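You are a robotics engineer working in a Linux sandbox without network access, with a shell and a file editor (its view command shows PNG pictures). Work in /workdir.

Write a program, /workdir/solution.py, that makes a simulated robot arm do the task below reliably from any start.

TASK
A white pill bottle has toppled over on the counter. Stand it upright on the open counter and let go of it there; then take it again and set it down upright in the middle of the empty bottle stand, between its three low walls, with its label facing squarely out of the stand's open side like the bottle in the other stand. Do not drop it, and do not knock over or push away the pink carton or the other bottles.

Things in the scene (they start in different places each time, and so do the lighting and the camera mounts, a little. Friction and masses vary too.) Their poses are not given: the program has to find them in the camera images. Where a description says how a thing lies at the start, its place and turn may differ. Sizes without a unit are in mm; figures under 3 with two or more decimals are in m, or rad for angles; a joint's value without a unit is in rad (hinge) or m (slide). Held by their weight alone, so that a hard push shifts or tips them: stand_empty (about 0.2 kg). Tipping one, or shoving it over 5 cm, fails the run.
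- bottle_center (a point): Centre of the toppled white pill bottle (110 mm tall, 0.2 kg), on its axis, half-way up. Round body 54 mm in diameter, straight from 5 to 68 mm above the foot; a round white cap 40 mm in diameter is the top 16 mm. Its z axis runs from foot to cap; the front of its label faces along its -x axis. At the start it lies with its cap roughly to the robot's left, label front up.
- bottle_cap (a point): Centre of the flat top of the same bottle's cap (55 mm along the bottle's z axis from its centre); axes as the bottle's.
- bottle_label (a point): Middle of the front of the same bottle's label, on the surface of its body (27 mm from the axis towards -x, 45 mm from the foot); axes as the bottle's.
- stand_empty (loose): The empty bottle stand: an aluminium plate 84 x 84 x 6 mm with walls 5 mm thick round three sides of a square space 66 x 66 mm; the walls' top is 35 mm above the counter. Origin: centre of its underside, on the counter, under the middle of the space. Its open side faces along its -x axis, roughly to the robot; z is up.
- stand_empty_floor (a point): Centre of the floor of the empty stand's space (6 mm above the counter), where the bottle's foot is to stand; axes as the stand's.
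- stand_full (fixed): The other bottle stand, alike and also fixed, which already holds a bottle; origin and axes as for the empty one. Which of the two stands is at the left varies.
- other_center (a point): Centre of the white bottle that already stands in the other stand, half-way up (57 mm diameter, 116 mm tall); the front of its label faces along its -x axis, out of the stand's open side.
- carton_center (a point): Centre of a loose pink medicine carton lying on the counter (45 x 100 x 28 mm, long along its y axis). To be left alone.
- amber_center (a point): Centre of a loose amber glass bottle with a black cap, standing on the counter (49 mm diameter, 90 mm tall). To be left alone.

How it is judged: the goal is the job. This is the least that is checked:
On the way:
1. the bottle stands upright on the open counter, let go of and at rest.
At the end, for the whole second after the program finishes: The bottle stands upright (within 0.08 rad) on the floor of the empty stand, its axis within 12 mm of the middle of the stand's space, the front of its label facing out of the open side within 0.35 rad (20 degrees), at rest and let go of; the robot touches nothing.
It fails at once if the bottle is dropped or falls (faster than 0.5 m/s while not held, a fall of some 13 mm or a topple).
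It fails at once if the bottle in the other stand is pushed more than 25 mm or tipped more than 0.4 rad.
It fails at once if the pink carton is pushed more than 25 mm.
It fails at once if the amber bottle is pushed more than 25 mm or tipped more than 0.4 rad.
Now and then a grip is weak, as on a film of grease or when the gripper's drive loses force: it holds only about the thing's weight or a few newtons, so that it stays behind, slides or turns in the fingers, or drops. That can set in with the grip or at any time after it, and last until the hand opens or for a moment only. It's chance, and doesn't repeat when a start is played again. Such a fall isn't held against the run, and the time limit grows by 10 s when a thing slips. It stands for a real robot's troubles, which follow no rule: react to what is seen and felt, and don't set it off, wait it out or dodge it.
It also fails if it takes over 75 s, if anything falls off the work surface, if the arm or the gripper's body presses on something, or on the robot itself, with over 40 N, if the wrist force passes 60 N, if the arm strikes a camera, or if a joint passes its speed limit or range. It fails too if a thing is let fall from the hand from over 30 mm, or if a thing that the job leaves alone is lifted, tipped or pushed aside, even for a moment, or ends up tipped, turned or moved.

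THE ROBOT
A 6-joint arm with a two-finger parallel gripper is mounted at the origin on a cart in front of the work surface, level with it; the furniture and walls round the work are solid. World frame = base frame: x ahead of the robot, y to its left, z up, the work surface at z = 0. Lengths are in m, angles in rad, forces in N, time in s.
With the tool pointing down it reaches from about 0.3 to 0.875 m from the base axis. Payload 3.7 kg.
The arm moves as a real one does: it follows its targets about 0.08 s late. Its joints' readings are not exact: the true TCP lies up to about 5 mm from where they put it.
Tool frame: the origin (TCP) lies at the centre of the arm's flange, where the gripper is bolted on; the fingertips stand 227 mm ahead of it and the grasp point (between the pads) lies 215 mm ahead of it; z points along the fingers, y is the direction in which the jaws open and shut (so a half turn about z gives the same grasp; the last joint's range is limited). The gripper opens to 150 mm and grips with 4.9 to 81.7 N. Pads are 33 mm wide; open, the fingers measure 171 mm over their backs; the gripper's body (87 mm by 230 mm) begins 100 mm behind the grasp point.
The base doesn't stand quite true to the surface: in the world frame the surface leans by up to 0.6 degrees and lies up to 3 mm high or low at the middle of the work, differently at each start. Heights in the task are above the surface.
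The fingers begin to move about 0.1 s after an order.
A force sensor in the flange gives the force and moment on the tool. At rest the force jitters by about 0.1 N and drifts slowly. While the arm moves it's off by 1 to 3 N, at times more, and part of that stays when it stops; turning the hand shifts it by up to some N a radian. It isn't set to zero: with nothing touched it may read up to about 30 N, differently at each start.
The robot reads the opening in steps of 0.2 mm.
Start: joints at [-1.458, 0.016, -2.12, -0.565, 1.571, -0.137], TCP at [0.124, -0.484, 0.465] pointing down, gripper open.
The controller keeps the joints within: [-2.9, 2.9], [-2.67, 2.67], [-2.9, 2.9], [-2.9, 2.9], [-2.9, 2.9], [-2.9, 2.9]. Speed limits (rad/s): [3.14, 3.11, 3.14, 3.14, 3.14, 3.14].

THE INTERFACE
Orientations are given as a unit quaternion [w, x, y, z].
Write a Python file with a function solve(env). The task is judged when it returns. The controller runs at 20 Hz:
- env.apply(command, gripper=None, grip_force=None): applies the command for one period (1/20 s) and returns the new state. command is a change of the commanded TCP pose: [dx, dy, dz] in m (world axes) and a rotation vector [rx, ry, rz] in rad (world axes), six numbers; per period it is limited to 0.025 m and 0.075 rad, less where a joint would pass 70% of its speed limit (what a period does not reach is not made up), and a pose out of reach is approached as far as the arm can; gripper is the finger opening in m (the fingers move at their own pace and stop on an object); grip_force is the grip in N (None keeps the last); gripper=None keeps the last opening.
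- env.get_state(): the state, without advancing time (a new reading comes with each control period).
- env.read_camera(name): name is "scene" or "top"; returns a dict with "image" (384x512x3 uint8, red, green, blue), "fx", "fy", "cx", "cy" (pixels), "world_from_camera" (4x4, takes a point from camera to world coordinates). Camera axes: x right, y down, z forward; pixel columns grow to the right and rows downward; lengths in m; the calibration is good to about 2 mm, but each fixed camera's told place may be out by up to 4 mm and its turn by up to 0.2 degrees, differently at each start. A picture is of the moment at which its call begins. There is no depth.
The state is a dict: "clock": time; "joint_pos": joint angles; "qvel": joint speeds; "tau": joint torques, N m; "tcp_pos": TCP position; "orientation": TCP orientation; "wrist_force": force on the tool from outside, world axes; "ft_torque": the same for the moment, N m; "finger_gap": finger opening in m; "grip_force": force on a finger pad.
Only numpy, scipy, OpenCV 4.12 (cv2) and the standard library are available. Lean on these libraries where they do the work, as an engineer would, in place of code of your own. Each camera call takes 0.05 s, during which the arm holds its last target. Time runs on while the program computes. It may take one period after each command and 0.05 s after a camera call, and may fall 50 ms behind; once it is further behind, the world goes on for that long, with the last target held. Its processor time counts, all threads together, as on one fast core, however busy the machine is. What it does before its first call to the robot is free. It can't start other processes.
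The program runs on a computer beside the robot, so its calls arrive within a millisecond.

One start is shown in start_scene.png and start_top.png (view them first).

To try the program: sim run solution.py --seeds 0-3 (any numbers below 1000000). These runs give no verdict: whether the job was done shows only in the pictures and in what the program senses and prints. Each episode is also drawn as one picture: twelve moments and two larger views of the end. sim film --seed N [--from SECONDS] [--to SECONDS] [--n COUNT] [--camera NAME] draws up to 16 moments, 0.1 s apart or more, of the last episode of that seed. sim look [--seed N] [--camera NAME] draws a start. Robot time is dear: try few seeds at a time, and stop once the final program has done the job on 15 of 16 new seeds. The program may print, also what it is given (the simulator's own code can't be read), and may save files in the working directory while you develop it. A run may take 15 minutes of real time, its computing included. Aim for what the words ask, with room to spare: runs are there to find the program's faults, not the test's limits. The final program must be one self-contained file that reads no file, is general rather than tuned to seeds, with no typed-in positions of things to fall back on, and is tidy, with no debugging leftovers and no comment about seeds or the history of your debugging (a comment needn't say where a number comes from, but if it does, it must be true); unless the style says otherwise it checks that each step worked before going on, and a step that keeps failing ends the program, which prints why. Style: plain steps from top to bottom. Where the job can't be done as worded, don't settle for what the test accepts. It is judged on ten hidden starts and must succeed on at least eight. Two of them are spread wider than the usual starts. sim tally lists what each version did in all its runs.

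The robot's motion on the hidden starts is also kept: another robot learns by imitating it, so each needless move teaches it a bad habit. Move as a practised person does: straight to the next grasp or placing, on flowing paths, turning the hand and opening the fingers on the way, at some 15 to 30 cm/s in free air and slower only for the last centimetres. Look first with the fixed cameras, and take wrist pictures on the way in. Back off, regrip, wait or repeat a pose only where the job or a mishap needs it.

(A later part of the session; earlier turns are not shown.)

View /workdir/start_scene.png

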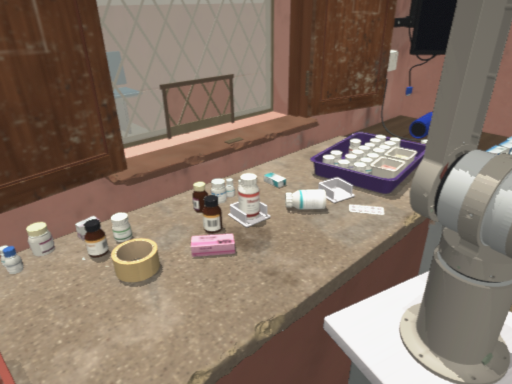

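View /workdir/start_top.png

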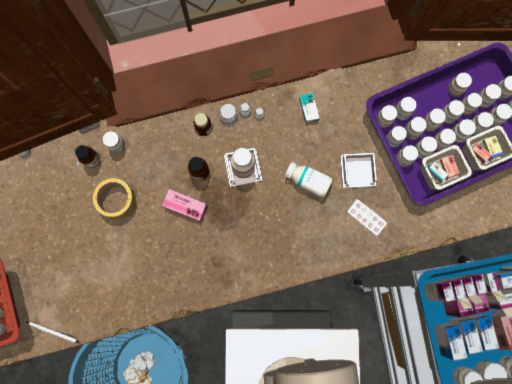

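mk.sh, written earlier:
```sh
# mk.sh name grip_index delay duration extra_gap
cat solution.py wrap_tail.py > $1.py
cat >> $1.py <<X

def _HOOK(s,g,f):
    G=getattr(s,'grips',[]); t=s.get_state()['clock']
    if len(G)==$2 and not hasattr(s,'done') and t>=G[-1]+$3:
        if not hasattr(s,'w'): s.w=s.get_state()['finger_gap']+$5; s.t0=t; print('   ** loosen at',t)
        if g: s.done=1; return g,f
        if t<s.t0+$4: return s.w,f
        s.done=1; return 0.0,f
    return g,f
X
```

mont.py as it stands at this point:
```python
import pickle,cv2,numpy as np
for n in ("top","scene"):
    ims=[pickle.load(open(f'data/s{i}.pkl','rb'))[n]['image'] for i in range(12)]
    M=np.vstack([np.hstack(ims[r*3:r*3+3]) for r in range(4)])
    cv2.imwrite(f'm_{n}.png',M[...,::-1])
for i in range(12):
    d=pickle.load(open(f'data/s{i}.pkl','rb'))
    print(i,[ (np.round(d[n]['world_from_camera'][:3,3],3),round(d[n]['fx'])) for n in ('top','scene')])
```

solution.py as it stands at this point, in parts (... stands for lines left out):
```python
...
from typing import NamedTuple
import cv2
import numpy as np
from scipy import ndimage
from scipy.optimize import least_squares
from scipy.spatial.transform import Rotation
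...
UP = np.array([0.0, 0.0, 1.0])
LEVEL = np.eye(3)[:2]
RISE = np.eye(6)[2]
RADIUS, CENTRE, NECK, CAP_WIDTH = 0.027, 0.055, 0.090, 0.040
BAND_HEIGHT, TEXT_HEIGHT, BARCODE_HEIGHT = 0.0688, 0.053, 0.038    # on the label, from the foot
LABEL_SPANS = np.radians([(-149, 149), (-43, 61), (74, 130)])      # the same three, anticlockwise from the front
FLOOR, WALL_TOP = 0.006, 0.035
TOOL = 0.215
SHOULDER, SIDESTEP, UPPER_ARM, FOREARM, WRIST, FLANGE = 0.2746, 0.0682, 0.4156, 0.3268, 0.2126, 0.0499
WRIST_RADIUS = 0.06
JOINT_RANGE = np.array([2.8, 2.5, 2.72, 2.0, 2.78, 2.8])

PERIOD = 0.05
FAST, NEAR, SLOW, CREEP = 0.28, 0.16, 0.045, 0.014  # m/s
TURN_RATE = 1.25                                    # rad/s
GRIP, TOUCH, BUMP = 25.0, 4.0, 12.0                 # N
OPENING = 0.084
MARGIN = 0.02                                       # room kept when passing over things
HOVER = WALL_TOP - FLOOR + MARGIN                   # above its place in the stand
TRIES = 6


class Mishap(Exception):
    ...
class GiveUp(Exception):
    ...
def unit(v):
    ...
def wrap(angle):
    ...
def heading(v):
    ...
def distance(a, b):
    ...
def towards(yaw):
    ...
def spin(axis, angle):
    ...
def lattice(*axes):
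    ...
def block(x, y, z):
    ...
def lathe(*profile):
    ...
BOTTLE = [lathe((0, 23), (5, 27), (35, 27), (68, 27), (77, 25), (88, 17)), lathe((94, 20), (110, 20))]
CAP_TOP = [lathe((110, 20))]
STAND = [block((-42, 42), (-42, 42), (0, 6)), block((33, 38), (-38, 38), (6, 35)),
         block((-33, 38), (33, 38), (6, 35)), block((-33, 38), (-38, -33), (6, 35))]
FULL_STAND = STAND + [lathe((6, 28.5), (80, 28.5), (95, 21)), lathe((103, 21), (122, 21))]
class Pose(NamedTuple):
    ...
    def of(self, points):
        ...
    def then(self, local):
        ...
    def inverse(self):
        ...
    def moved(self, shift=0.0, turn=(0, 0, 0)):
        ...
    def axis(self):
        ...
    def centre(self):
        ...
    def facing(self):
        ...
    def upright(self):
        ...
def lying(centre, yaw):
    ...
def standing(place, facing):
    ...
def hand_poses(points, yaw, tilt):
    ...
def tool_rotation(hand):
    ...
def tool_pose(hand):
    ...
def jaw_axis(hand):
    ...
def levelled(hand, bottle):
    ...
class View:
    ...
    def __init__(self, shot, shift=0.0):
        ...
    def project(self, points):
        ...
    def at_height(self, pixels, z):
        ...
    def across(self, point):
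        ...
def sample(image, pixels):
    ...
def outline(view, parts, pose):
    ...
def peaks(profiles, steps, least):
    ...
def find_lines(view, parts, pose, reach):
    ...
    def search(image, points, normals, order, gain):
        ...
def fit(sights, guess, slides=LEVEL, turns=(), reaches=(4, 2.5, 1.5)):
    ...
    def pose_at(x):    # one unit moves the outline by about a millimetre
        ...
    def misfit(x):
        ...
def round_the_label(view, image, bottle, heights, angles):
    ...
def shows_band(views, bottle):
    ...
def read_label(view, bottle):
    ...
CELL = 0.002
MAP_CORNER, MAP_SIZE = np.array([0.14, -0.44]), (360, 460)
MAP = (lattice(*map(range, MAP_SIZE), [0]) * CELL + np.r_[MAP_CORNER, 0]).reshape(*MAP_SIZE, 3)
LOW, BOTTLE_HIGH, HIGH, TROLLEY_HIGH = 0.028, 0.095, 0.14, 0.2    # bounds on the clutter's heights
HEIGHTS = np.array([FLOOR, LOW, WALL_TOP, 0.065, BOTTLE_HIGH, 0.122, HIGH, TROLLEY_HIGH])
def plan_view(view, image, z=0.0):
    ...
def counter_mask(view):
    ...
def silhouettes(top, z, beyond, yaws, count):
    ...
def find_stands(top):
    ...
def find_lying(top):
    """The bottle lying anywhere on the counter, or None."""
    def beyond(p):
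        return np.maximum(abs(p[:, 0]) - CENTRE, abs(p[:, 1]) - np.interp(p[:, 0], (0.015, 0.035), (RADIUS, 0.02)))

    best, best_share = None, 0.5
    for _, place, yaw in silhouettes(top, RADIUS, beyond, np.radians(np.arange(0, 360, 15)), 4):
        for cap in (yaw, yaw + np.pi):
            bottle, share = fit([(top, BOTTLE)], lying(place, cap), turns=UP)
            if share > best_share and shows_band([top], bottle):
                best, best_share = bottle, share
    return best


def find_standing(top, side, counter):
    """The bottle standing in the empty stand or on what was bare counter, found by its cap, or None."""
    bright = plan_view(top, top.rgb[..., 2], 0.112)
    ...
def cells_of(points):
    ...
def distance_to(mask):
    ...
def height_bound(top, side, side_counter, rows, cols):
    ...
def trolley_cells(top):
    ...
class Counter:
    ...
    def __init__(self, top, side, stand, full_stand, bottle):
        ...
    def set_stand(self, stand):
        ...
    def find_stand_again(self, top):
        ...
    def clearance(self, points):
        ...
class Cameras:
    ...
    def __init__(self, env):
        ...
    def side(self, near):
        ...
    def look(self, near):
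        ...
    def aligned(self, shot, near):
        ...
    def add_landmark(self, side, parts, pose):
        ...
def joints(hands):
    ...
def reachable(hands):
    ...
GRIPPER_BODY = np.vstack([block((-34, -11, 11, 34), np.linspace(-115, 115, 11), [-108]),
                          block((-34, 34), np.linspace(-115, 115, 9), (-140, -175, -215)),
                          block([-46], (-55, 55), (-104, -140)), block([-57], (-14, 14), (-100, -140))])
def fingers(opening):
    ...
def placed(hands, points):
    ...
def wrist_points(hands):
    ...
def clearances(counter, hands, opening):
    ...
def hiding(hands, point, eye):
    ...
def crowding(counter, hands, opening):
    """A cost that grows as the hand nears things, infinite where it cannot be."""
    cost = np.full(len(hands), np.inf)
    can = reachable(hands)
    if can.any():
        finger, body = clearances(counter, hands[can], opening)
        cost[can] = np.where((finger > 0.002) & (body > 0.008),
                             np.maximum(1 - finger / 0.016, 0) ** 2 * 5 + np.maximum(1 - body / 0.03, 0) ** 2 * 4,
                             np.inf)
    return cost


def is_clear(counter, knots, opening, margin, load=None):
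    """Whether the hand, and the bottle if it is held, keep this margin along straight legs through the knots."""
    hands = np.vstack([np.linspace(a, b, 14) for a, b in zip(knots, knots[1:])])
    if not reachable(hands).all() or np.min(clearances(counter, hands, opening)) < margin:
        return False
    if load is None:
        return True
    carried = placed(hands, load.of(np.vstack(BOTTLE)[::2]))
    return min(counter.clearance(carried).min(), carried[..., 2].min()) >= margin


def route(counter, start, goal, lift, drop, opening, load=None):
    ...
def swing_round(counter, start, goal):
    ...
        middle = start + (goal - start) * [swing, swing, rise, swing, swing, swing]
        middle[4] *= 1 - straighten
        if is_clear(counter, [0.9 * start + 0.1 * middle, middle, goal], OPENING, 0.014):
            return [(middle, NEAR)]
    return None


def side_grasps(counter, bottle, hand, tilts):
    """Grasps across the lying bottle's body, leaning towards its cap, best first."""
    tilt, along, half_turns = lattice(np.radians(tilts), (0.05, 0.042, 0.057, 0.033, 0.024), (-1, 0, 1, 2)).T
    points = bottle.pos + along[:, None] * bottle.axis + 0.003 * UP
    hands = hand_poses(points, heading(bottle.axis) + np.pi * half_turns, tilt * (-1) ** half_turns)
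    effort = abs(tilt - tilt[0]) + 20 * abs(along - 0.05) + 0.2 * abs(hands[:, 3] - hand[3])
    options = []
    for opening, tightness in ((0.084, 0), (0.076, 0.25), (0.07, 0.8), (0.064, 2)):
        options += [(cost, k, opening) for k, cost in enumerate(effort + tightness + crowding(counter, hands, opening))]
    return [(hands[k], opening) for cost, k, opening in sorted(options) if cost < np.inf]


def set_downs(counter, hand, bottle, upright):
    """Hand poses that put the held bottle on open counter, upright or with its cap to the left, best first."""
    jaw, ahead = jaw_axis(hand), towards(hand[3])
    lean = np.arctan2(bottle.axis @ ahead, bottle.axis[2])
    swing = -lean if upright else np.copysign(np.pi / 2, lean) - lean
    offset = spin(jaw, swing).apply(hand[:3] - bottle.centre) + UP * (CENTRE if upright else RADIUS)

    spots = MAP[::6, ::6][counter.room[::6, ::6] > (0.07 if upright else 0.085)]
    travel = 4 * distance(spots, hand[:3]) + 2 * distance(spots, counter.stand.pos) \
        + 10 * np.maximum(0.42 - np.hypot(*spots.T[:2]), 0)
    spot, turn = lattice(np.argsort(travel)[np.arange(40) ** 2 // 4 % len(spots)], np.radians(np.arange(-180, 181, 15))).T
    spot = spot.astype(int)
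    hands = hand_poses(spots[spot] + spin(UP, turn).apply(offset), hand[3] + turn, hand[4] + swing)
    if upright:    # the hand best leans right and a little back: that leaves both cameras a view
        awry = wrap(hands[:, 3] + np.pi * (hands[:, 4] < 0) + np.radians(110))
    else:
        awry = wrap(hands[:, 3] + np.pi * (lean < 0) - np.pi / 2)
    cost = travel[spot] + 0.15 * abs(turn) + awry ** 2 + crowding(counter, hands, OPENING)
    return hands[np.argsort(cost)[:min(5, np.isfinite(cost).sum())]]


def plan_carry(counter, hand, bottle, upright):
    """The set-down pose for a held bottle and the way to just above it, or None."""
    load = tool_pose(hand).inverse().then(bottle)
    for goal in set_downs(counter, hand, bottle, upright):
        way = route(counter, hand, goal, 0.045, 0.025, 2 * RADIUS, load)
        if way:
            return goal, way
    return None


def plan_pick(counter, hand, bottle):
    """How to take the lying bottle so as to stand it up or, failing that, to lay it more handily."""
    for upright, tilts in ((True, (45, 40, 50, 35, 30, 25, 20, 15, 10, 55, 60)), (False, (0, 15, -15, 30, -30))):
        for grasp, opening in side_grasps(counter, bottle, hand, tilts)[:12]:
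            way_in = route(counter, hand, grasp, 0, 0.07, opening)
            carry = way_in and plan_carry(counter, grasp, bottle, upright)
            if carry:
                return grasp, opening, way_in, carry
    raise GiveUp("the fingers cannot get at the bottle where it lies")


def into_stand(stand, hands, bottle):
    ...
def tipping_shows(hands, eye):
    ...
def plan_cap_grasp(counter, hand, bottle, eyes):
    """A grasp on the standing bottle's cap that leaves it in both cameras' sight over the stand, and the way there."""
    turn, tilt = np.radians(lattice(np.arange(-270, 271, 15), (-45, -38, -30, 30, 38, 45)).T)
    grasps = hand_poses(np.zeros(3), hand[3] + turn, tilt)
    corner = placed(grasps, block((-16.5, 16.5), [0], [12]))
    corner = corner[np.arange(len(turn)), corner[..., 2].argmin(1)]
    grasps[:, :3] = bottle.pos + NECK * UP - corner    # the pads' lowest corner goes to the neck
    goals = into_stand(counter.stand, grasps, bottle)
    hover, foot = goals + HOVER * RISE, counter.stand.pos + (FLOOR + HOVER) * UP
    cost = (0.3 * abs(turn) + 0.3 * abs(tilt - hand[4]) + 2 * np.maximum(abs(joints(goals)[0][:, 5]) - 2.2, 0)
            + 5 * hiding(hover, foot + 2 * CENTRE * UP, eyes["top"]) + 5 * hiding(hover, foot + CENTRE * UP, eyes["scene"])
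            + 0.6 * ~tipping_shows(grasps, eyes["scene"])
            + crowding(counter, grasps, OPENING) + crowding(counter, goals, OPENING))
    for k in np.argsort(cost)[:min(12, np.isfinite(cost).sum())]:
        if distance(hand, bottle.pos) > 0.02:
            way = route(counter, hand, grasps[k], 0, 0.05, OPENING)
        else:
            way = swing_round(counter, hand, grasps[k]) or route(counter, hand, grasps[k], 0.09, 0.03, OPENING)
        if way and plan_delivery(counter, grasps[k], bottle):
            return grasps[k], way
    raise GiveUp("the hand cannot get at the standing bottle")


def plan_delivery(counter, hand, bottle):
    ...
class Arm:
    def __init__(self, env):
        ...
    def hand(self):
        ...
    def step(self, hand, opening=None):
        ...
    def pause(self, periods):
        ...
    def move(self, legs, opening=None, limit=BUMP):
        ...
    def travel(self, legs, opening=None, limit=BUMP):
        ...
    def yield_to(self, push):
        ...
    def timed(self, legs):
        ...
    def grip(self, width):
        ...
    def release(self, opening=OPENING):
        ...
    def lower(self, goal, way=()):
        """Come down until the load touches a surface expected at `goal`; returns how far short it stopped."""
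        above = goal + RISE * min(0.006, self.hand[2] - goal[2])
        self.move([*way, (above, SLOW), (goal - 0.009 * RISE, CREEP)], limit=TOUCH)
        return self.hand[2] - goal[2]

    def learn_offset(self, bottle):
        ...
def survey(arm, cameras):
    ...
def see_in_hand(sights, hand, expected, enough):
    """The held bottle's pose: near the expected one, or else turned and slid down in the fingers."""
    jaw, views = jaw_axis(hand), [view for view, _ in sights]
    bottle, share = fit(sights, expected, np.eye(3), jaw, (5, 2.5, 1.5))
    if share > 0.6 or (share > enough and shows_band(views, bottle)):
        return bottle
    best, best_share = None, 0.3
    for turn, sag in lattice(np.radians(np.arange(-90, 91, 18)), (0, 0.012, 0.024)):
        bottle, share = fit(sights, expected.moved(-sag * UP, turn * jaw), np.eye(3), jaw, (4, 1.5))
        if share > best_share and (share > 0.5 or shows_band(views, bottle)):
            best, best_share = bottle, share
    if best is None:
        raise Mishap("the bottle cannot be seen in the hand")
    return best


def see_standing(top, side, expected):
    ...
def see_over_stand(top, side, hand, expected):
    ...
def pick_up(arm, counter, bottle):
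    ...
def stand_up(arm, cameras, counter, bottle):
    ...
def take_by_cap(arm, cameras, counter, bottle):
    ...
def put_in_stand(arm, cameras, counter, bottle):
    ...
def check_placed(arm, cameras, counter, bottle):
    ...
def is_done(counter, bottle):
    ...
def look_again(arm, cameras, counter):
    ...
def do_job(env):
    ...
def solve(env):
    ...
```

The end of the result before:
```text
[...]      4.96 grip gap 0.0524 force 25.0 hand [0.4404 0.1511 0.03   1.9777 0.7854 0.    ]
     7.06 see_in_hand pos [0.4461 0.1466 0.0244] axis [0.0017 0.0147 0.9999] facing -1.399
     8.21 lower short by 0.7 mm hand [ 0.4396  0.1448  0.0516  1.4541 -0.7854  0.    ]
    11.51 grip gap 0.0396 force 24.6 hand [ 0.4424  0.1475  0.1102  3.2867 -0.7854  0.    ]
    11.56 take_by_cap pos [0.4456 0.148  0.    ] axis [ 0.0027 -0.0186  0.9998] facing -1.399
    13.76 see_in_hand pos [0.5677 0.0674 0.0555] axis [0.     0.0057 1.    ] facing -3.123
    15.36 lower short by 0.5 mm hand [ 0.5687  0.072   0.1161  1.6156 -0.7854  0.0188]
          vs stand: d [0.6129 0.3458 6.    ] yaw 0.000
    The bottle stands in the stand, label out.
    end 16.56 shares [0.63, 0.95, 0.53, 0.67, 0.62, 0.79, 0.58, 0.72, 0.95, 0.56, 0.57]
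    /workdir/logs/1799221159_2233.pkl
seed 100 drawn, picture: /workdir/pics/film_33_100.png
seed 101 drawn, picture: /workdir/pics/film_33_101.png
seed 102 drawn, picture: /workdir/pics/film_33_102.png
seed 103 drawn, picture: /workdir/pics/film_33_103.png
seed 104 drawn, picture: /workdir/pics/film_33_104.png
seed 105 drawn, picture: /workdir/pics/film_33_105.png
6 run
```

```bash
cd /workdir; cat > t12.py <<'E'
from solution import *
import pickle,glob,sys,time,copy
np.set_printoptions(precision=3,suppress=True,linewidth=190)
class E:
    def __init__(s,d): s.d=d
    def get_state(s): return s.d['state']
    def read_camera(s,n): return s.d[n]
rng=np.random.default_rng(int(sys.argv[1])); base=[]
for i in (0,6,11,4):
    e=E(pickle.load(open(f'data/s{i}.pkl','rb'))); arm,cam=Arm(e),Cameras(e); c,b=survey(arm,cam); base.append((arm,cam,c))
res=[];n=0
def foot(parts,p): return p.of(np.vstack(parts))
def edge(st): return st.of(np.vstack([block(np.linspace(-42,42,9),(-42,42),[0]),block((-42,42),np.linspace(-42,42,9),[0]),block([0],[0],[0])]))
from scipy.spatial.distance import cdist
while n<60:
    arm,cam,c=base[n%4]
    S=[standing(np.array([rng.uniform(.48,.62),y,0]),np.pi+rng.uniform(-.4,.4)) for y in (rng.uniform(-.21,-.02),rng.uniform(-.06,.16))]
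    if rng.random()<.5: S=S[::-1]
    b=lying(np.array([rng.uniform(.40,.57),rng.uniform(-.1,.18)]),np.pi/2+rng.uniform(-.75,.75)); b=b.moved(turn=b.axis*.28)
    B=foot(BOTTLE,b); cl=distance_to(c.clutter>0)
    if min(cl[tuple(cells_of(P).T)].min() for P in (B,edge(S[0]),edge(S[1])))<.012: continue
    if min(cdist(P[:,:2],Q[:,:2]).min() for P,Q in ((B,edge(S[0])),(B,edge(S[1])),(edge(S[0]),edge(S[1]))))<.014: continue
    n+=1; c.full_stand=S[1]; c.set_stand(S[0]); t=time.process_time(); hand=arm.hand; lays=0
    try:
        while True:
            g,o,w,(goal,way)=plan_pick(c,hand,b); b2=tool_pose(goal).then(tool_pose(g).inverse().then(b))
            if b2.upright: break
            lays+=1; b=b2; hand=hand_poses(0.47*towards(-0.7)+.26*UP,np.clip(goal[3],1,4),0)
            if lays>2: raise GiveUp('lay loop')
        g2,w2=plan_cap_grasp(c,goal,b2,cam.eyes); f=into_stand(c.stand,g2[None],b2)
        r=(lays,round(np.degrees(g[4])),o,round(goal[2],3),np.ravel(clearances(c,g[None],o)),np.ravel(clearances(c,goal[None],.084)),len(w2),round(g2[3]-goal[3],1),np.ravel(clearances(c,f,.084)),hiding(f+HOVER*RISE,c.stand.pos+.165*UP,cam.eyes['top']),hiding(f+HOVER*RISE,c.stand.pos+.11*UP,cam.eyes['scene']))
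        odd=lays or abs(r[1])<20 or o<.084 or r[4].min()<.015 or r[5].min()<.015 or r[6]>1 or r[9]>.2 or r[10]>.2
        if odd: print(n,*r,round(time.process_time()-t,2))
    except GiveUp as x: print(n,'GIVEUP',x,b.centre,b.axis,S[0].pos,S[1].pos,round(time.process_time()-t,2))
E
export OMP_NUM_THREADS=1 OPENBLAS_NUM_THREADS=1; python3 t12.py 0; python3 -c "
import cv2,numpy as np,pickle
T=[]
for f in ('logs/1799221118_2190.pkl','logs/1799221147_2230.pkl'):
    l,p=pickle.load(open(f,'rb')); T.append(np.hstack([cv2.resize(p[k][2]['image'][100:280,150:400],None,fx=2.4,fy=2.4,interpolation=cv2.INTER_CUBIC) for k in (1,4,5)]))
cv2.imwrite('p.png',np.vstack(T)[...,::-1])"
```

View /workdir/p.png

```text
1 0 10 0.084 0.05 [0.04  0.026] [0.027 0.035] 1 1.8 [0.047 0.046] [0.] [0.] 0.11
2 0 15 0.084 0.05 [0.052 0.028] [0.042 0.027] 1 1.6 [0.019 0.04 ] [0.] [0.] 0.15
3 0 15 0.084 0.05 [0.052 0.048] [0.044 0.029] 1 1.3 [0.023 0.026] [0.] [0.] 0.11
7 0 15 0.076 0.05 [0.014 0.02 ] [0.029 0.027] 1 1.3 [0.036 0.028] [0.] [0.] 0.11
10 0 15 0.084 0.05 [0.02  0.037] [0.077 0.03 ] 1 1.3 [0.036 0.035] [0.003] [0.] 0.14
13 0 40 0.07 0.057 [0.011 0.02 ] [0.043 0.057] 1 1.3 [0.018 0.028] [0.] [0.] 0.1
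19 0 30 0.076 0.05 [0.015 0.02 ] [0.03  0.042] 1 1.6 [0.06  0.028] [0.] [0.] 0.1
20 0 10 0.084 0.05 [0.087 0.071] [0.102 0.035] 1 1.3 [0.061 0.028] [0.] [0.] 0.08
22 0 10 0.084 0.05 [0.086 0.094] [0.074 0.035] 1 1.3 [0.038 0.028] [0.] [0.] 0.11
24 0 15 0.084 0.05 [0.02  0.092] [0.037 0.03 ] 1 1.8 [0.046 0.046] [0.007] [0.] 0.15
27 0 15 0.084 0.05 [0.021 0.027] [0.041 0.027] 1 1.3 [0.061 0.043] [0.] [0.] 0.12
30 0 15 0.084 0.05 [0.021 0.031] [0.08  0.039] 1 1.6 [0.02  0.071] [0.012] [0.] 0.1
31 0 15 0.084 0.05 [0.084 0.029] [0.088 0.037] 1 1.3 [0.017 0.04 ] [0.] [0.] 0.11
34 0 10 0.084 0.05 [0.046 0.031] [0.091 0.03 ] 1 1.3 [0.027 0.028] [0.] [0.] 0.23
39 0 10 0.076 0.024 [0.014 0.084] [0.027 0.009] 3 1.6 [0.061 0.086] [0.] [0.] 0.14
41 0 60 0.076 0.05 [0.012 0.013] [0.031 0.077] 1 1.6 [0.061 0.059] [0.] [0.] 0.1
42 0 45 0.076 0.05 [0.011 0.054] [0.036 0.067] 1 1.6 [0.061 0.083] [0.012] [0.] 0.1
43 0 10 0.084 0.05 [0.052 0.03 ] [0.063 0.035] 1 1.3 [0.049 0.028] [0.] [0.] 0.13
48 0 15 0.084 0.05 [0.082 0.094] [0.035 0.031] 1 3.1 [0.061 0.076] [0.] [0.] 0.12
49 0 10 0.084 0.033 [0.056 0.085] [0.097 0.018] 1 1.8 [0.032 0.056] [0.] [0.] 0.11
51 0 45 0.084 0.05 [0.037 0.014] [0.029 0.067] 1 1.0 [0.061 0.032] [0.] [0.] 0.1
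55 0 10 0.084 0.024 [0.017 0.012] [0.032 0.009] 1 1.3 [0.061 0.056] [0.] [0.] 0.14
56 0 10 0.084 0.05 [0.055 0.028] [0.043 0.035] 1 1.8 [0.061 0.052] [0.015] [0.] 0.14
59 0 15 0.084 0.05 [0.022 0.026] [0.026 0.03 ] 1 2.1 [0.061 0.114] [0.001] [0.] 0.1
```

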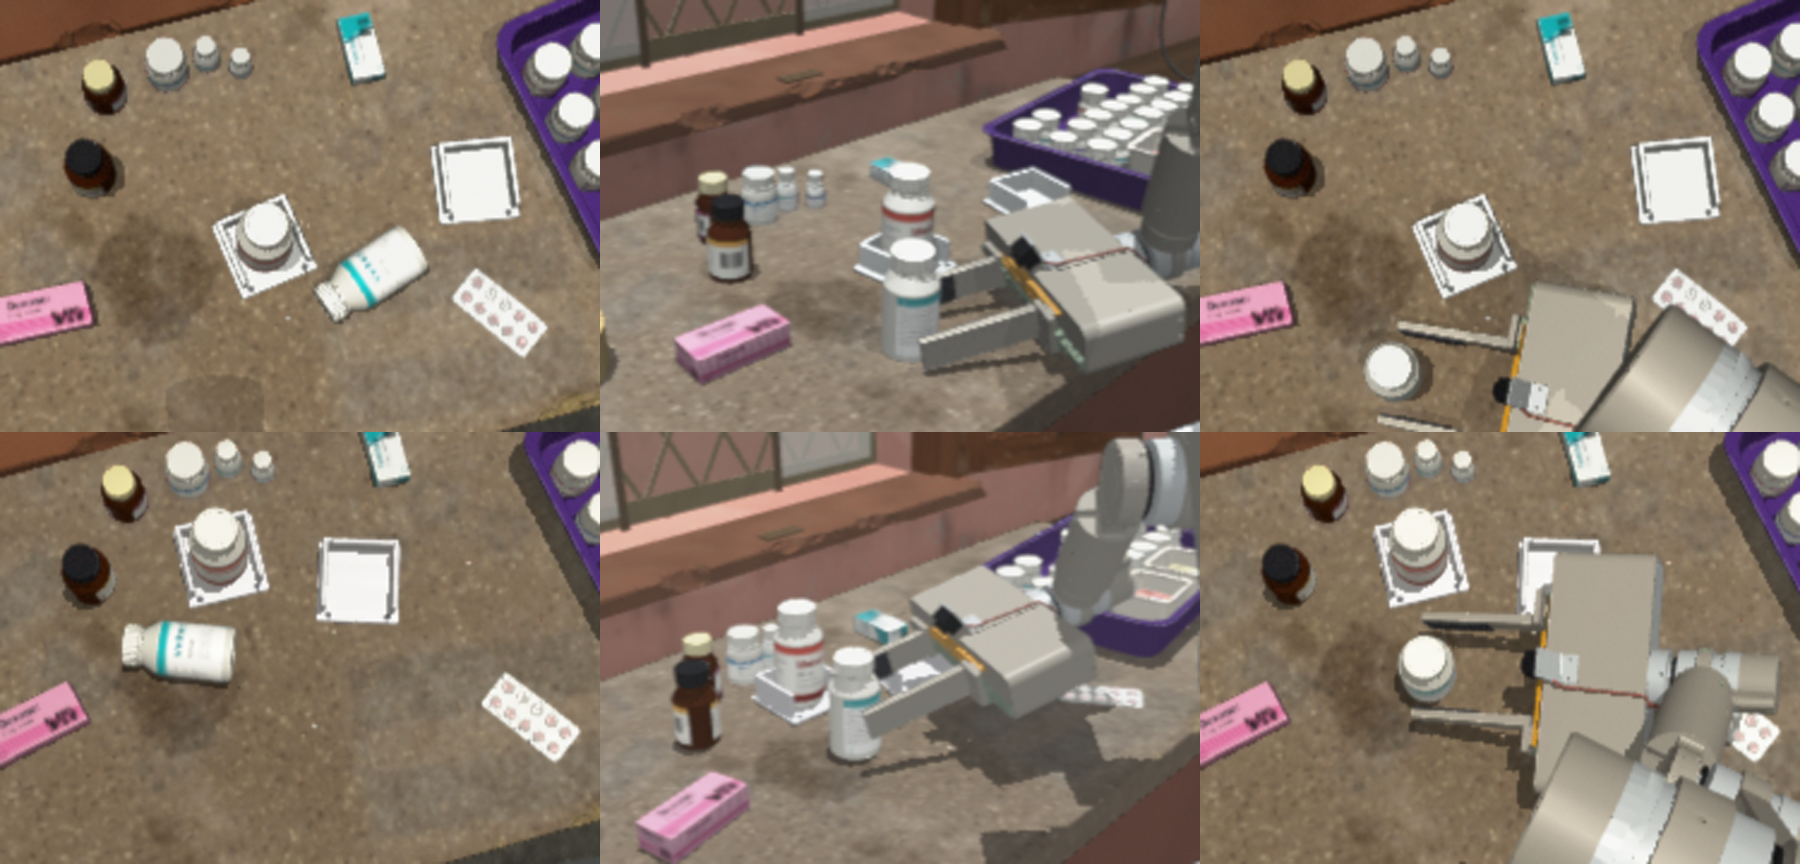

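```bash
cd /workdir; python3 - <<'E'
import pickle,glob,numpy as np
from scipy.spatial.transform import Rotation as R
np.set_printoptions(precision=4,suppress=True,linewidth=170)
log,_=pickle.load(open('/workdir/logs/1799221118_2190.pkl','rb'))
for s,c,g in log:
    t=s['clock']
    if 7.3<t<7.9: print('%.2f'%t,s['tcp_pos']+R.from_quat(s['orientation'],scalar_first=True).apply([0,0,.215]),s['wrist_force'].round(1),s['ft_torque'].round(2),round(s['finger_gap'],4),s['joint_pos'].round(2))
exec(open('/workdir/ed.py').read())
rep("(body > 0.008)","(body > 0.013)")
rep("GRIP, TOUCH, BUMP = 25.0","GRIP, TOUCH, BUMP = 20.0")
save()
E
export OMP_NUM_THREADS=1 OPENBLAS_NUM_THREADS=1; for k in 0 1 2 3; do python3 t12.py $k > o$k.txt & done; wait; cat o[0-3].txt | awk '$2!="0" || $NF>0.4 || $0~/\] 3 /'
```

```text
7.33 [0.3519 0.1158 0.0266] [ 1.4 -0.   2.8] [-1.34  0.4  -0.04] 0.0524 [-0.64  0.69 -2.51 -0.45  2.66  0.35]
7.38 [0.3518 0.1158 0.0259] [ 1.6 -0.1  3.2] [-1.33  0.4  -0.06] 0.0524 [-0.64  0.69 -2.51 -0.45  2.66  0.35]
7.42 [0.3518 0.1159 0.0252] [1.  0.4 3.2] [-1.35  0.39 -0.06] 0.0524 [-0.64  0.69 -2.51 -0.45  2.66  0.35]
7.47 [0.3518 0.1159 0.0245] [ 1.2 -0.2  3.1] [-1.33  0.41 -0.04] 0.0524 [-0.64  0.7  -2.51 -0.46  2.66  0.35]
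7.53 [0.3517 0.1159 0.0238] [ 1.2 -0.1  3.3] [-1.32  0.4  -0.05] 0.0524 [-0.64  0.7  -2.51 -0.46  2.66  0.35]
7.58 [0.3517 0.116  0.0231] [ 1.  -0.3  2.9] [-1.32  0.38 -0.05] 0.0524 [-0.64  0.7  -2.51 -0.46  2.66  0.35]
7.62 [0.3522 0.1161 0.0228] [-3.4 -1.4 30.7] [ 5.12 -1.07  0.94] 0.0524 [-0.64  0.7  -2.51 -0.46  2.67  0.35]
7.67 [0.3525 0.1163 0.0227] [-3.6 -3.4 37.7] [ 6.68 -1.51  0.86] 0.0524 [-0.64  0.71 -2.51 -0.47  2.67  0.35]
7.72 [0.3526 0.1163 0.0228] [ 0.2 -0.4 16.9] [ 2.04 -0.51  0.1 ] 0.0524 [-0.64  0.71 -2.51 -0.47  2.67  0.35]
7.78 [0.3524 0.1163 0.0229] [ 2.2 -0.4  7.5] [-0.27  0.04 -0.22] 0.0524 [-0.64  0.7  -2.51 -0.47  2.67  0.35]
7.83 [0.352  0.1163 0.0229] [ 1.  -0.3  4.3] [-0.95  0.31 -0.04] 0.0563 [-0.64  0.7  -2.51 -0.47  2.67  0.35]
7.88 [0.3518 0.1164 0.0229] [ 1.  -0.1  4.4] [-0.94  0.31 -0.03] 0.0634 [-0.64  0.7  -2.51 -0.46  2.67  0.35]
55 1 30 0.084 0.05 [0.046 0.019] [0.037 0.043] 1 1.3 [0.061 0.056] [0.] [0.] 0.17
11 0 10 0.084 0.033 [0.052 0.013] [0.065 0.016] 3 1.3 [0.061 0.031] [0.001] [0.] 0.35
12 0 15 0.084 0.05 [0.043 0.074] [0.068 0.032] 3 1.8 [0.022 0.045] [0.] [0.] 0.1
7 0 15 0.084 0.05 [0.013 0.028] [0.032 0.029] 3 1.6 [0.016 0.028] [0.] [0.] 0.16
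20 GIVEUP lay loop [0.452 0.064 0.027] [0.16  0.987 0.   ] [ 0.583 -0.102  0.   ] [0.593 0.102 0.   ] 0.39
23 1 60 0.084 0.057 [0.036 0.023] [0.036 0.087] 1 0.8 [0.061 0.05 ] [0.012] [0.] 0.17
37 1 10 0.084 0.033 [0.031 0.033] [0.114 0.018] 1 1.0 [0.018 0.028] [0.] [0.] 0.17
41 0 10 0.084 0.05 [0.026 0.025] [0.066 0.032] 3 1.3 [0.035 0.028] [0.] [0.] 0.18
51 1 10 0.084 0.042 [0.053 0.024] [0.061 0.019] 1 1.0 [0.015 0.04 ] [0.] [0.] 0.2
28 1 10 0.084 0.033 [0.056 0.026] [0.06  0.018] 1 1.0 [0.036 0.029] [0.] [0.] 0.47
31 1 10 0.084 0.042 [0.051 0.027] [0.094 0.027] 1 1.3 [0.013 0.04 ] [0.001] [0.] 0.62
35 0 10 0.084 0.05 [0.052 0.024] [0.066 0.017] 3 1.8 [0.017 0.04 ] [0.] [0.] 0.23
```

```bash
cd /workdir; python3 - <<'E'
exec(open('/workdir/ed.py').read())
sub("    options = []\n    for opening, tightness","def set_downs",'''    openings, tightness = np.array([(OPENING, 0), (0.076, 0.25), (0.07, 0.8), (0.064, 2)]).T
    costs = effort + tightness[:, None] + [crowding(counter, hands, opening) for opening in openings]
    return [(hands[k], openings[costs[:, k].argmin()]) for k in cheapest(costs.min(0), 15)]


''')
rep("def is_clear(",'''def cheapest(cost, count):
    return np.argsort(cost)[:min(count, np.isfinite(cost).sum())]


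def is_clear(''')
rep("side_grasps(counter, bottle, hand, tilts)[:12]","side_grasps(counter, bottle, hand, tilts)")
rep("np.argsort(cost)[:min(12, np.isfinite(cost).sum())]","cheapest(cost, 12)")
sub("    if upright:    # the hand best","def plan_carry",'''    cost = travel[spot] + 0.15 * abs(turn) + crowding(counter, hands, OPENING)
    if upright:    # the hand best leans right and a little back: that leaves both cameras a view
        cost += wrap(hands[:, 3] + np.pi * (hands[:, 4] < 0) + np.radians(110)) ** 2
    else:    # leave room for the next, leaning grasp
        cost += wrap(hands[:, 3] + np.pi * (lean < 0) - np.pi / 2) ** 2
        cost += crowding(counter, hand_poses(hands[:, :3], hands[:, 3], np.copysign(0.7, lean)), OPENING)
    return hands[cheapest(cost, 5)]


''')
rep("min(0.006, self.hand[2] - goal[2])","min(0.007, self.hand[2] - goal[2])")
save()
E
export OMP_NUM_THREADS=1 OPENBLAS_NUM_THREADS=1; for k in 0 1 2 3; do python3 t12.py $k > o$k.txt & done; wait; cat o[0-3].txt | awk '$2!="0" || $NF>0.4 || $0~/\] 3 /'
cat > t13.py <<'E'
exec(open('t12.py').read().split('res=[]')[0])
arm,cam,c=base[3]; c.full_stand=standing(np.array([.593,.102,0]),np.pi); c.set_stand(standing(np.array([.583,-.102,0]),np.pi)); b=lying(np.array([.452,.064]),1.41)
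for g,o in side_grasps(c,b,arm.hand,(45, 40, 50, 35, 30, 25, 20, 15, 10, 55, 60)):
    print(g,o,np.ravel(clearances(c,g[None],o)),bool(route(c,arm.hand,g,0,.07,o)),len(set_downs(c,g,b,True)),bool(plan_carry(c,g,b,True)))
E
python3 t13.py 0
```

```text
55 1 35 0.084 0.05 [0.041 0.027] [0.036 0.042] 1 1.3 [0.061 0.056] [0.] [0.] 0.2
11 0 10 0.084 0.033 [0.052 0.013] [0.065 0.016] 3 1.3 [0.061 0.031] [0.001] [0.] 0.23
12 0 15 0.084 0.05 [0.043 0.074] [0.068 0.032] 3 1.8 [0.022 0.045] [0.] [0.] 0.1
7 0 15 0.084 0.05 [0.013 0.028] [0.032 0.029] 3 1.6 [0.016 0.028] [0.] [0.] 0.17
20 1 40 0.084 0.05 [0.065 0.029] [0.066 0.078] 1 1.6 [0.057 0.028] [0.] [0.] 0.18
23 1 45 0.084 0.05 [0.044 0.04 ] [0.033 0.033] 1 0.8 [0.061 0.05 ] [0.012] [0.] 0.18
37 1 30 0.084 0.05 [0.058 0.032] [0.066 0.038] 1 1.0 [0.018 0.028] [0.] [0.] 0.19
41 0 10 0.084 0.05 [0.026 0.025] [0.066 0.032] 3 1.3 [0.035 0.028] [0.] [0.] 0.21
51 1 45 0.084 0.05 [0.05  0.036] [0.03  0.038] 1 1.0 [0.015 0.04 ] [0.] [0.] 0.21
28 1 40 0.084 0.05 [0.049 0.038] [0.057 0.033] 1 1.0 [0.036 0.029] [0.] [0.] 0.24
31 1 45 0.084 0.05 [0.059 0.035] [0.041 0.034] 1 1.3 [0.013 0.04 ] [0.001] [0.] 0.31
35 0 10 0.084 0.05 [0.052 0.024] [0.066 0.017] 3 1.8 [0.017 0.04 ] [0.] [0.] 0.23
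[0.447 0.033 0.03  1.41  0.175 0.   ] 0.084 [0.053 0.024] True 0 False
[ 0.447  0.033  0.03   4.552 -0.175  0.   ] 0.084 [0.053 0.024] True 0 False
[0.448 0.042 0.03  1.41  0.175 0.   ] 0.084 [0.051 0.016] True 5 True
[0.447 0.033 0.03  1.41  0.262 0.   ] 0.084 [0.055 0.016] True 5 True
[ 0.448  0.042  0.03   4.552 -0.175  0.   ] 0.084 [0.051 0.016] True 0 False
[ 0.447  0.033  0.03   4.552 -0.262  0.   ] 0.084 [0.055 0.016] True 0 False
```

```bash
cd /workdir; python3 - <<'E'
exec(open('/workdir/ed.py').read())
rep("np.radians(np.arange(0, 360, 15)), 4):","np.radians(np.arange(0, 360, 15)), 5):")
rep('''                best, best_share = bottle, share
    return best


def find_standing''','''                best, best_share = bottle, share
        if best_share > 0.75:
            break
    return best


def find_standing''')
save()
E
rm logs/*; sh mk.sh a 2 0.05 0.45 0.003; sh mk.sh b 2 2.35 0.25 0.003
for v in "c 0.4" "d -0.75"; do set -- $v; cat solution.py wrap_tail.py > $1.py; cat >> $1.py <<X

_su=stand_up
def stand_up(arm,cam,c,b):
    if not hasattr(_E,'faked'): _E.faked=1; b=b.moved(turn=$2*np.cross(b.axis,UP))
    return _su(arm,cam,c,b)
X
done
(sim run a.py --seeds 106; sim run b.py --seeds 107; sim run c.py --seeds 1; sim run d.py --seeds 0) 2>&1 | grep -vE "^1 run|offset|put_in|survey"
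```

```text
seed 106: ran (23.66 s, 0.36 s of it while the program computed)
  peaks (forces smoothed over 0.04 s; joint_speed as a share of its limit): {'wrist_N': 7.81, 'joint_speed': 0.48}
  printed:
          label turned 0.314
     3.96 grip gap 0.0524 force 20.0 hand [ 0.5269 -0.0719  0.03    1.9514  0.5236  0.    ]
     6.16 see_in_hand pos [ 0.513  -0.0092  0.0287] axis [0.0058 0.0136 0.9999] facing -1.661
     7.66 lower short by -1.6 mm hand [ 0.5113 -0.011   0.045   1.166  -1.0472  0.    ]
     8.06 stand_up pos [ 0.5139 -0.0089 -0.    ] axis [0. 0. 1.] facing -1.661
    11.41 grip gap 0.0398 force 20.0 hand [ 0.5083 -0.0096  0.1096  3.2604 -0.6632  0.    ]
    11.46 take_by_cap pos [ 0.5139 -0.0089 -0.    ] axis [ 0.0042 -0.0353  0.9994] facing -1.662
       ** loosen at 11.5083
    Looking again: the bottle slipped in the fingers.
          label turned 1.335
    15.06 look_again pos [ 0.515  -0.0097  0.    ] axis [0. 0. 1.] facing -1.806
          vs stand: d [-109.3269  141.4409    0.    ] yaw 1.517
    17.41 grip gap 0.0398 force 20.0 hand [ 0.5094 -0.0091  0.1096  3.0339 -0.6632  0.    ]
    17.46 take_by_cap pos [ 0.515  -0.0097  0.    ] axis [-0.0043 -0.0396  0.9992] facing -1.807
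    19.51 see_in_hand pos [ 0.6256 -0.1563  0.0522] axis [0.0014 0.0254 0.9997] facing 2.960
          label turned 0.079
    21.11 lower short by 1.0 mm hand [ 0.6285 -0.1441  0.1194  1.4388 -0.6632  0.0398]
          label turned -0.052
    22.36 check_placed pos [ 0.6242 -0.1521  0.006 ] axis [0. 0. 1.] facing 2.908
          vs stand: d [-0.1224 -0.9032  6.    ] yaw -0.052
    The bottle stands in the stand, label out.
    end 22.36 shares [0.78, 1.0, 0.81, 0.72, 0.76, 0.64, 0.77, 0.8, 0.98, 0.74, 0.74]
    /workdir/logs/1799221324_2421.pkl
seed 106 drawn, picture: /workdir/pics/film_34_106.png
seed 107: ran (18.78 s, 0.23 s of it while the program computed)
  peaks (forces smoothed over 0.04 s; joint_speed as a share of its limit): {'wrist_N': 8.19, 'joint_speed': 0.51}
  printed:
          label turned 0.288
     4.93 grip gap 0.0524 force 20.0 hand [0.4506 0.1437 0.03   2.1718 0.7854 0.    ]
     7.08 see_in_hand pos [0.4552 0.1341 0.0269] axis [0.0035 0.019  0.9998] facing -1.467
     8.58 lower short by -3.1 mm hand [ 0.4514  0.1331  0.0454  1.3864 -0.7854  0.    ]
     8.98 stand_up pos [0.4556 0.1355 0.    ] axis [0. 0. 1.] facing -1.467
    11.38 grip gap 0.0396 force 20.0 hand [ 0.4527  0.1369  0.1102  2.6954 -0.7854  0.    ]
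    11.43 take_by_cap pos [0.4556 0.1355 0.    ] axis [-0.0144 -0.0301  0.9994] facing -1.467
    13.38 see_in_hand pos [0.5651 0.0274 0.0536] axis [0.0004 0.0014 1.    ] facing -2.845
          label turned -0.026
       ** loosen at 13.7333
    Looking again: the bottle slipped in the fingers.
          label turned 0.445
    17.48 look_again pos [0.5688 0.0305 0.006 ] axis [0. 0. 1.] facing -2.697
          vs stand: d [ 4.5051 -0.3321  6.    ] yaw 0.149
    The bottle stands in the stand, label out.
    end 17.48 shares [0.78, 0.93, 0.78, 0.71, 0.7, 0.77, 0.7]
    /workdir/logs/1799221358_2444.pkl
seed 107 drawn, picture: /workdir/pics/film_35_107.png
seed 1: ran (18.84 s, 0.54 s of it while the program computed)
  peaks (forces smoothed over 0.04 s; joint_speed as a share of its limit): {'wrist_N': 7.41, 'joint_speed': 0.49}
  printed:
          label turned 0.314
     4.42 grip gap 0.0524 force 20.0 hand [0.4523 0.0203 0.0281 1.8867 0.7854 0.    ]
     6.69 see_in_hand pos [0.4589 0.0231 0.0234] axis [0.0763 0.3621 0.929 ] facing -1.442
    The bottle has turned in the fingers; levelling it.
     7.84 see_in_hand pos [ 0.4514 -0.0083  0.0232] axis [0.0076 0.0151 0.9999] facing -1.726
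     9.24 lower short by -2.0 mm hand [ 0.4511 -0.014   0.0547  1.1014 -0.7645  0.    ]
     9.64 stand_up pos [ 0.4523 -0.0082  0.    ] axis [0. 0. 1.] facing -1.726
    12.39 grip gap 0.0396 force 20.0 hand [ 0.4492 -0.0075  0.1102  2.9339 -0.7854  0.    ]
    12.44 take_by_cap pos [ 0.4523 -0.0082  0.    ] axis [-0.0009 -0.0041  1.    ] facing -1.726
    14.54 see_in_hand pos [0.582  0.0472 0.0539] axis [-0.0006 -0.0063  1.    ] facing 3.097
          label turned -0.105
    16.34 lower short by -1.5 mm hand [ 0.5844  0.0511  0.1158  1.5786 -0.7854  0.0042]
          label turned 0.000
    17.54 check_placed pos [0.585  0.0484 0.006 ] axis [0. 0. 1.] facing 3.097
          vs stand: d [2.0996 1.138  6.    ] yaw 0.000
    The bottle stands in the stand, label out.
    end 17.54 shares [0.22, 0.17, 0.16, 0.17, 0.11, 0.1, 0.11, 0.13, 0.12, 0.19, 0.24, 0.24, 0.2, 0.25, 0.26, 0.2, 0.22, 0.23, 0.12, 0.54]
    /workdir/logs/1799221391_2464.pkl
seed 1 drawn, picture: /workdir/pics/film_36_1.png
seed 0: ran (20.05 s, 0.65 s of it while the program computed)
  peaks (forces smoothed over 0.04 s; joint_speed as a share of its limit): {'wrist_N': 6.29, 'joint_speed': 0.55}
  printed:
          label turned 0.288
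     3.94 grip gap 0.0524 force 20.0 hand [ 0.462  -0.0535  0.0334  1.3198  0.8727  0.    ]
     7.75 see_in_hand pos [0.378  0.1448 0.0396] axis [-0.1692 -0.6599  0.732 ] facing -1.437
    The bottle has turned in the fingers; levelling it.
     9.60 see_in_hand pos [0.4416 0.0755 0.0233] axis [0.0019 0.0075 1.    ] facing -1.534
    10.80 lower short by 0.1 mm hand [ 0.4375  0.0723  0.0512  1.3198 -0.6987  0.    ]
    11.20 stand_up pos [0.4407 0.0744 0.    ] axis [0. 0. 1.] facing -1.534
    13.75 grip gap 0.0400 force 20.0 hand [ 0.4376  0.0752  0.1102  2.8906 -0.7854  0.    ]
    13.80 take_by_cap pos [0.4407 0.0744 0.    ] axis [-0.0136 -0.0531  0.9985] facing -1.533
    15.80 see_in_hand pos [0.5691 0.0247 0.0541] axis [0.0033 0.022  0.9998] facing -3.004
          label turned -0.079
    17.55 lower short by -0.9 mm hand [ 0.5653  0.0368  0.1159  1.4989 -0.7854  0.0549]
          label turned 0.000
    18.75 check_placed pos [0.5637 0.0305 0.006 ] axis [0. 0. 1.] facing -3.004
          vs stand: d [-0.6181 -0.2271  6.    ] yaw 0.000
    The bottle stands in the stand, label out.
    end 18.75 shares [0.17, 0.25, 0.27, 0.27, 0.27, 0.4, 0.34, 0.66, 0.6, 0.43, 0.65, 0.67, 0.41, 0.22, 0.26, 0.15, 0.17, 0.17, 0.17, 0.19]
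    /workdir/logs/1799221426_2485.pkl
seed 0 drawn, picture: /workdir/pics/film_37_0.png
```

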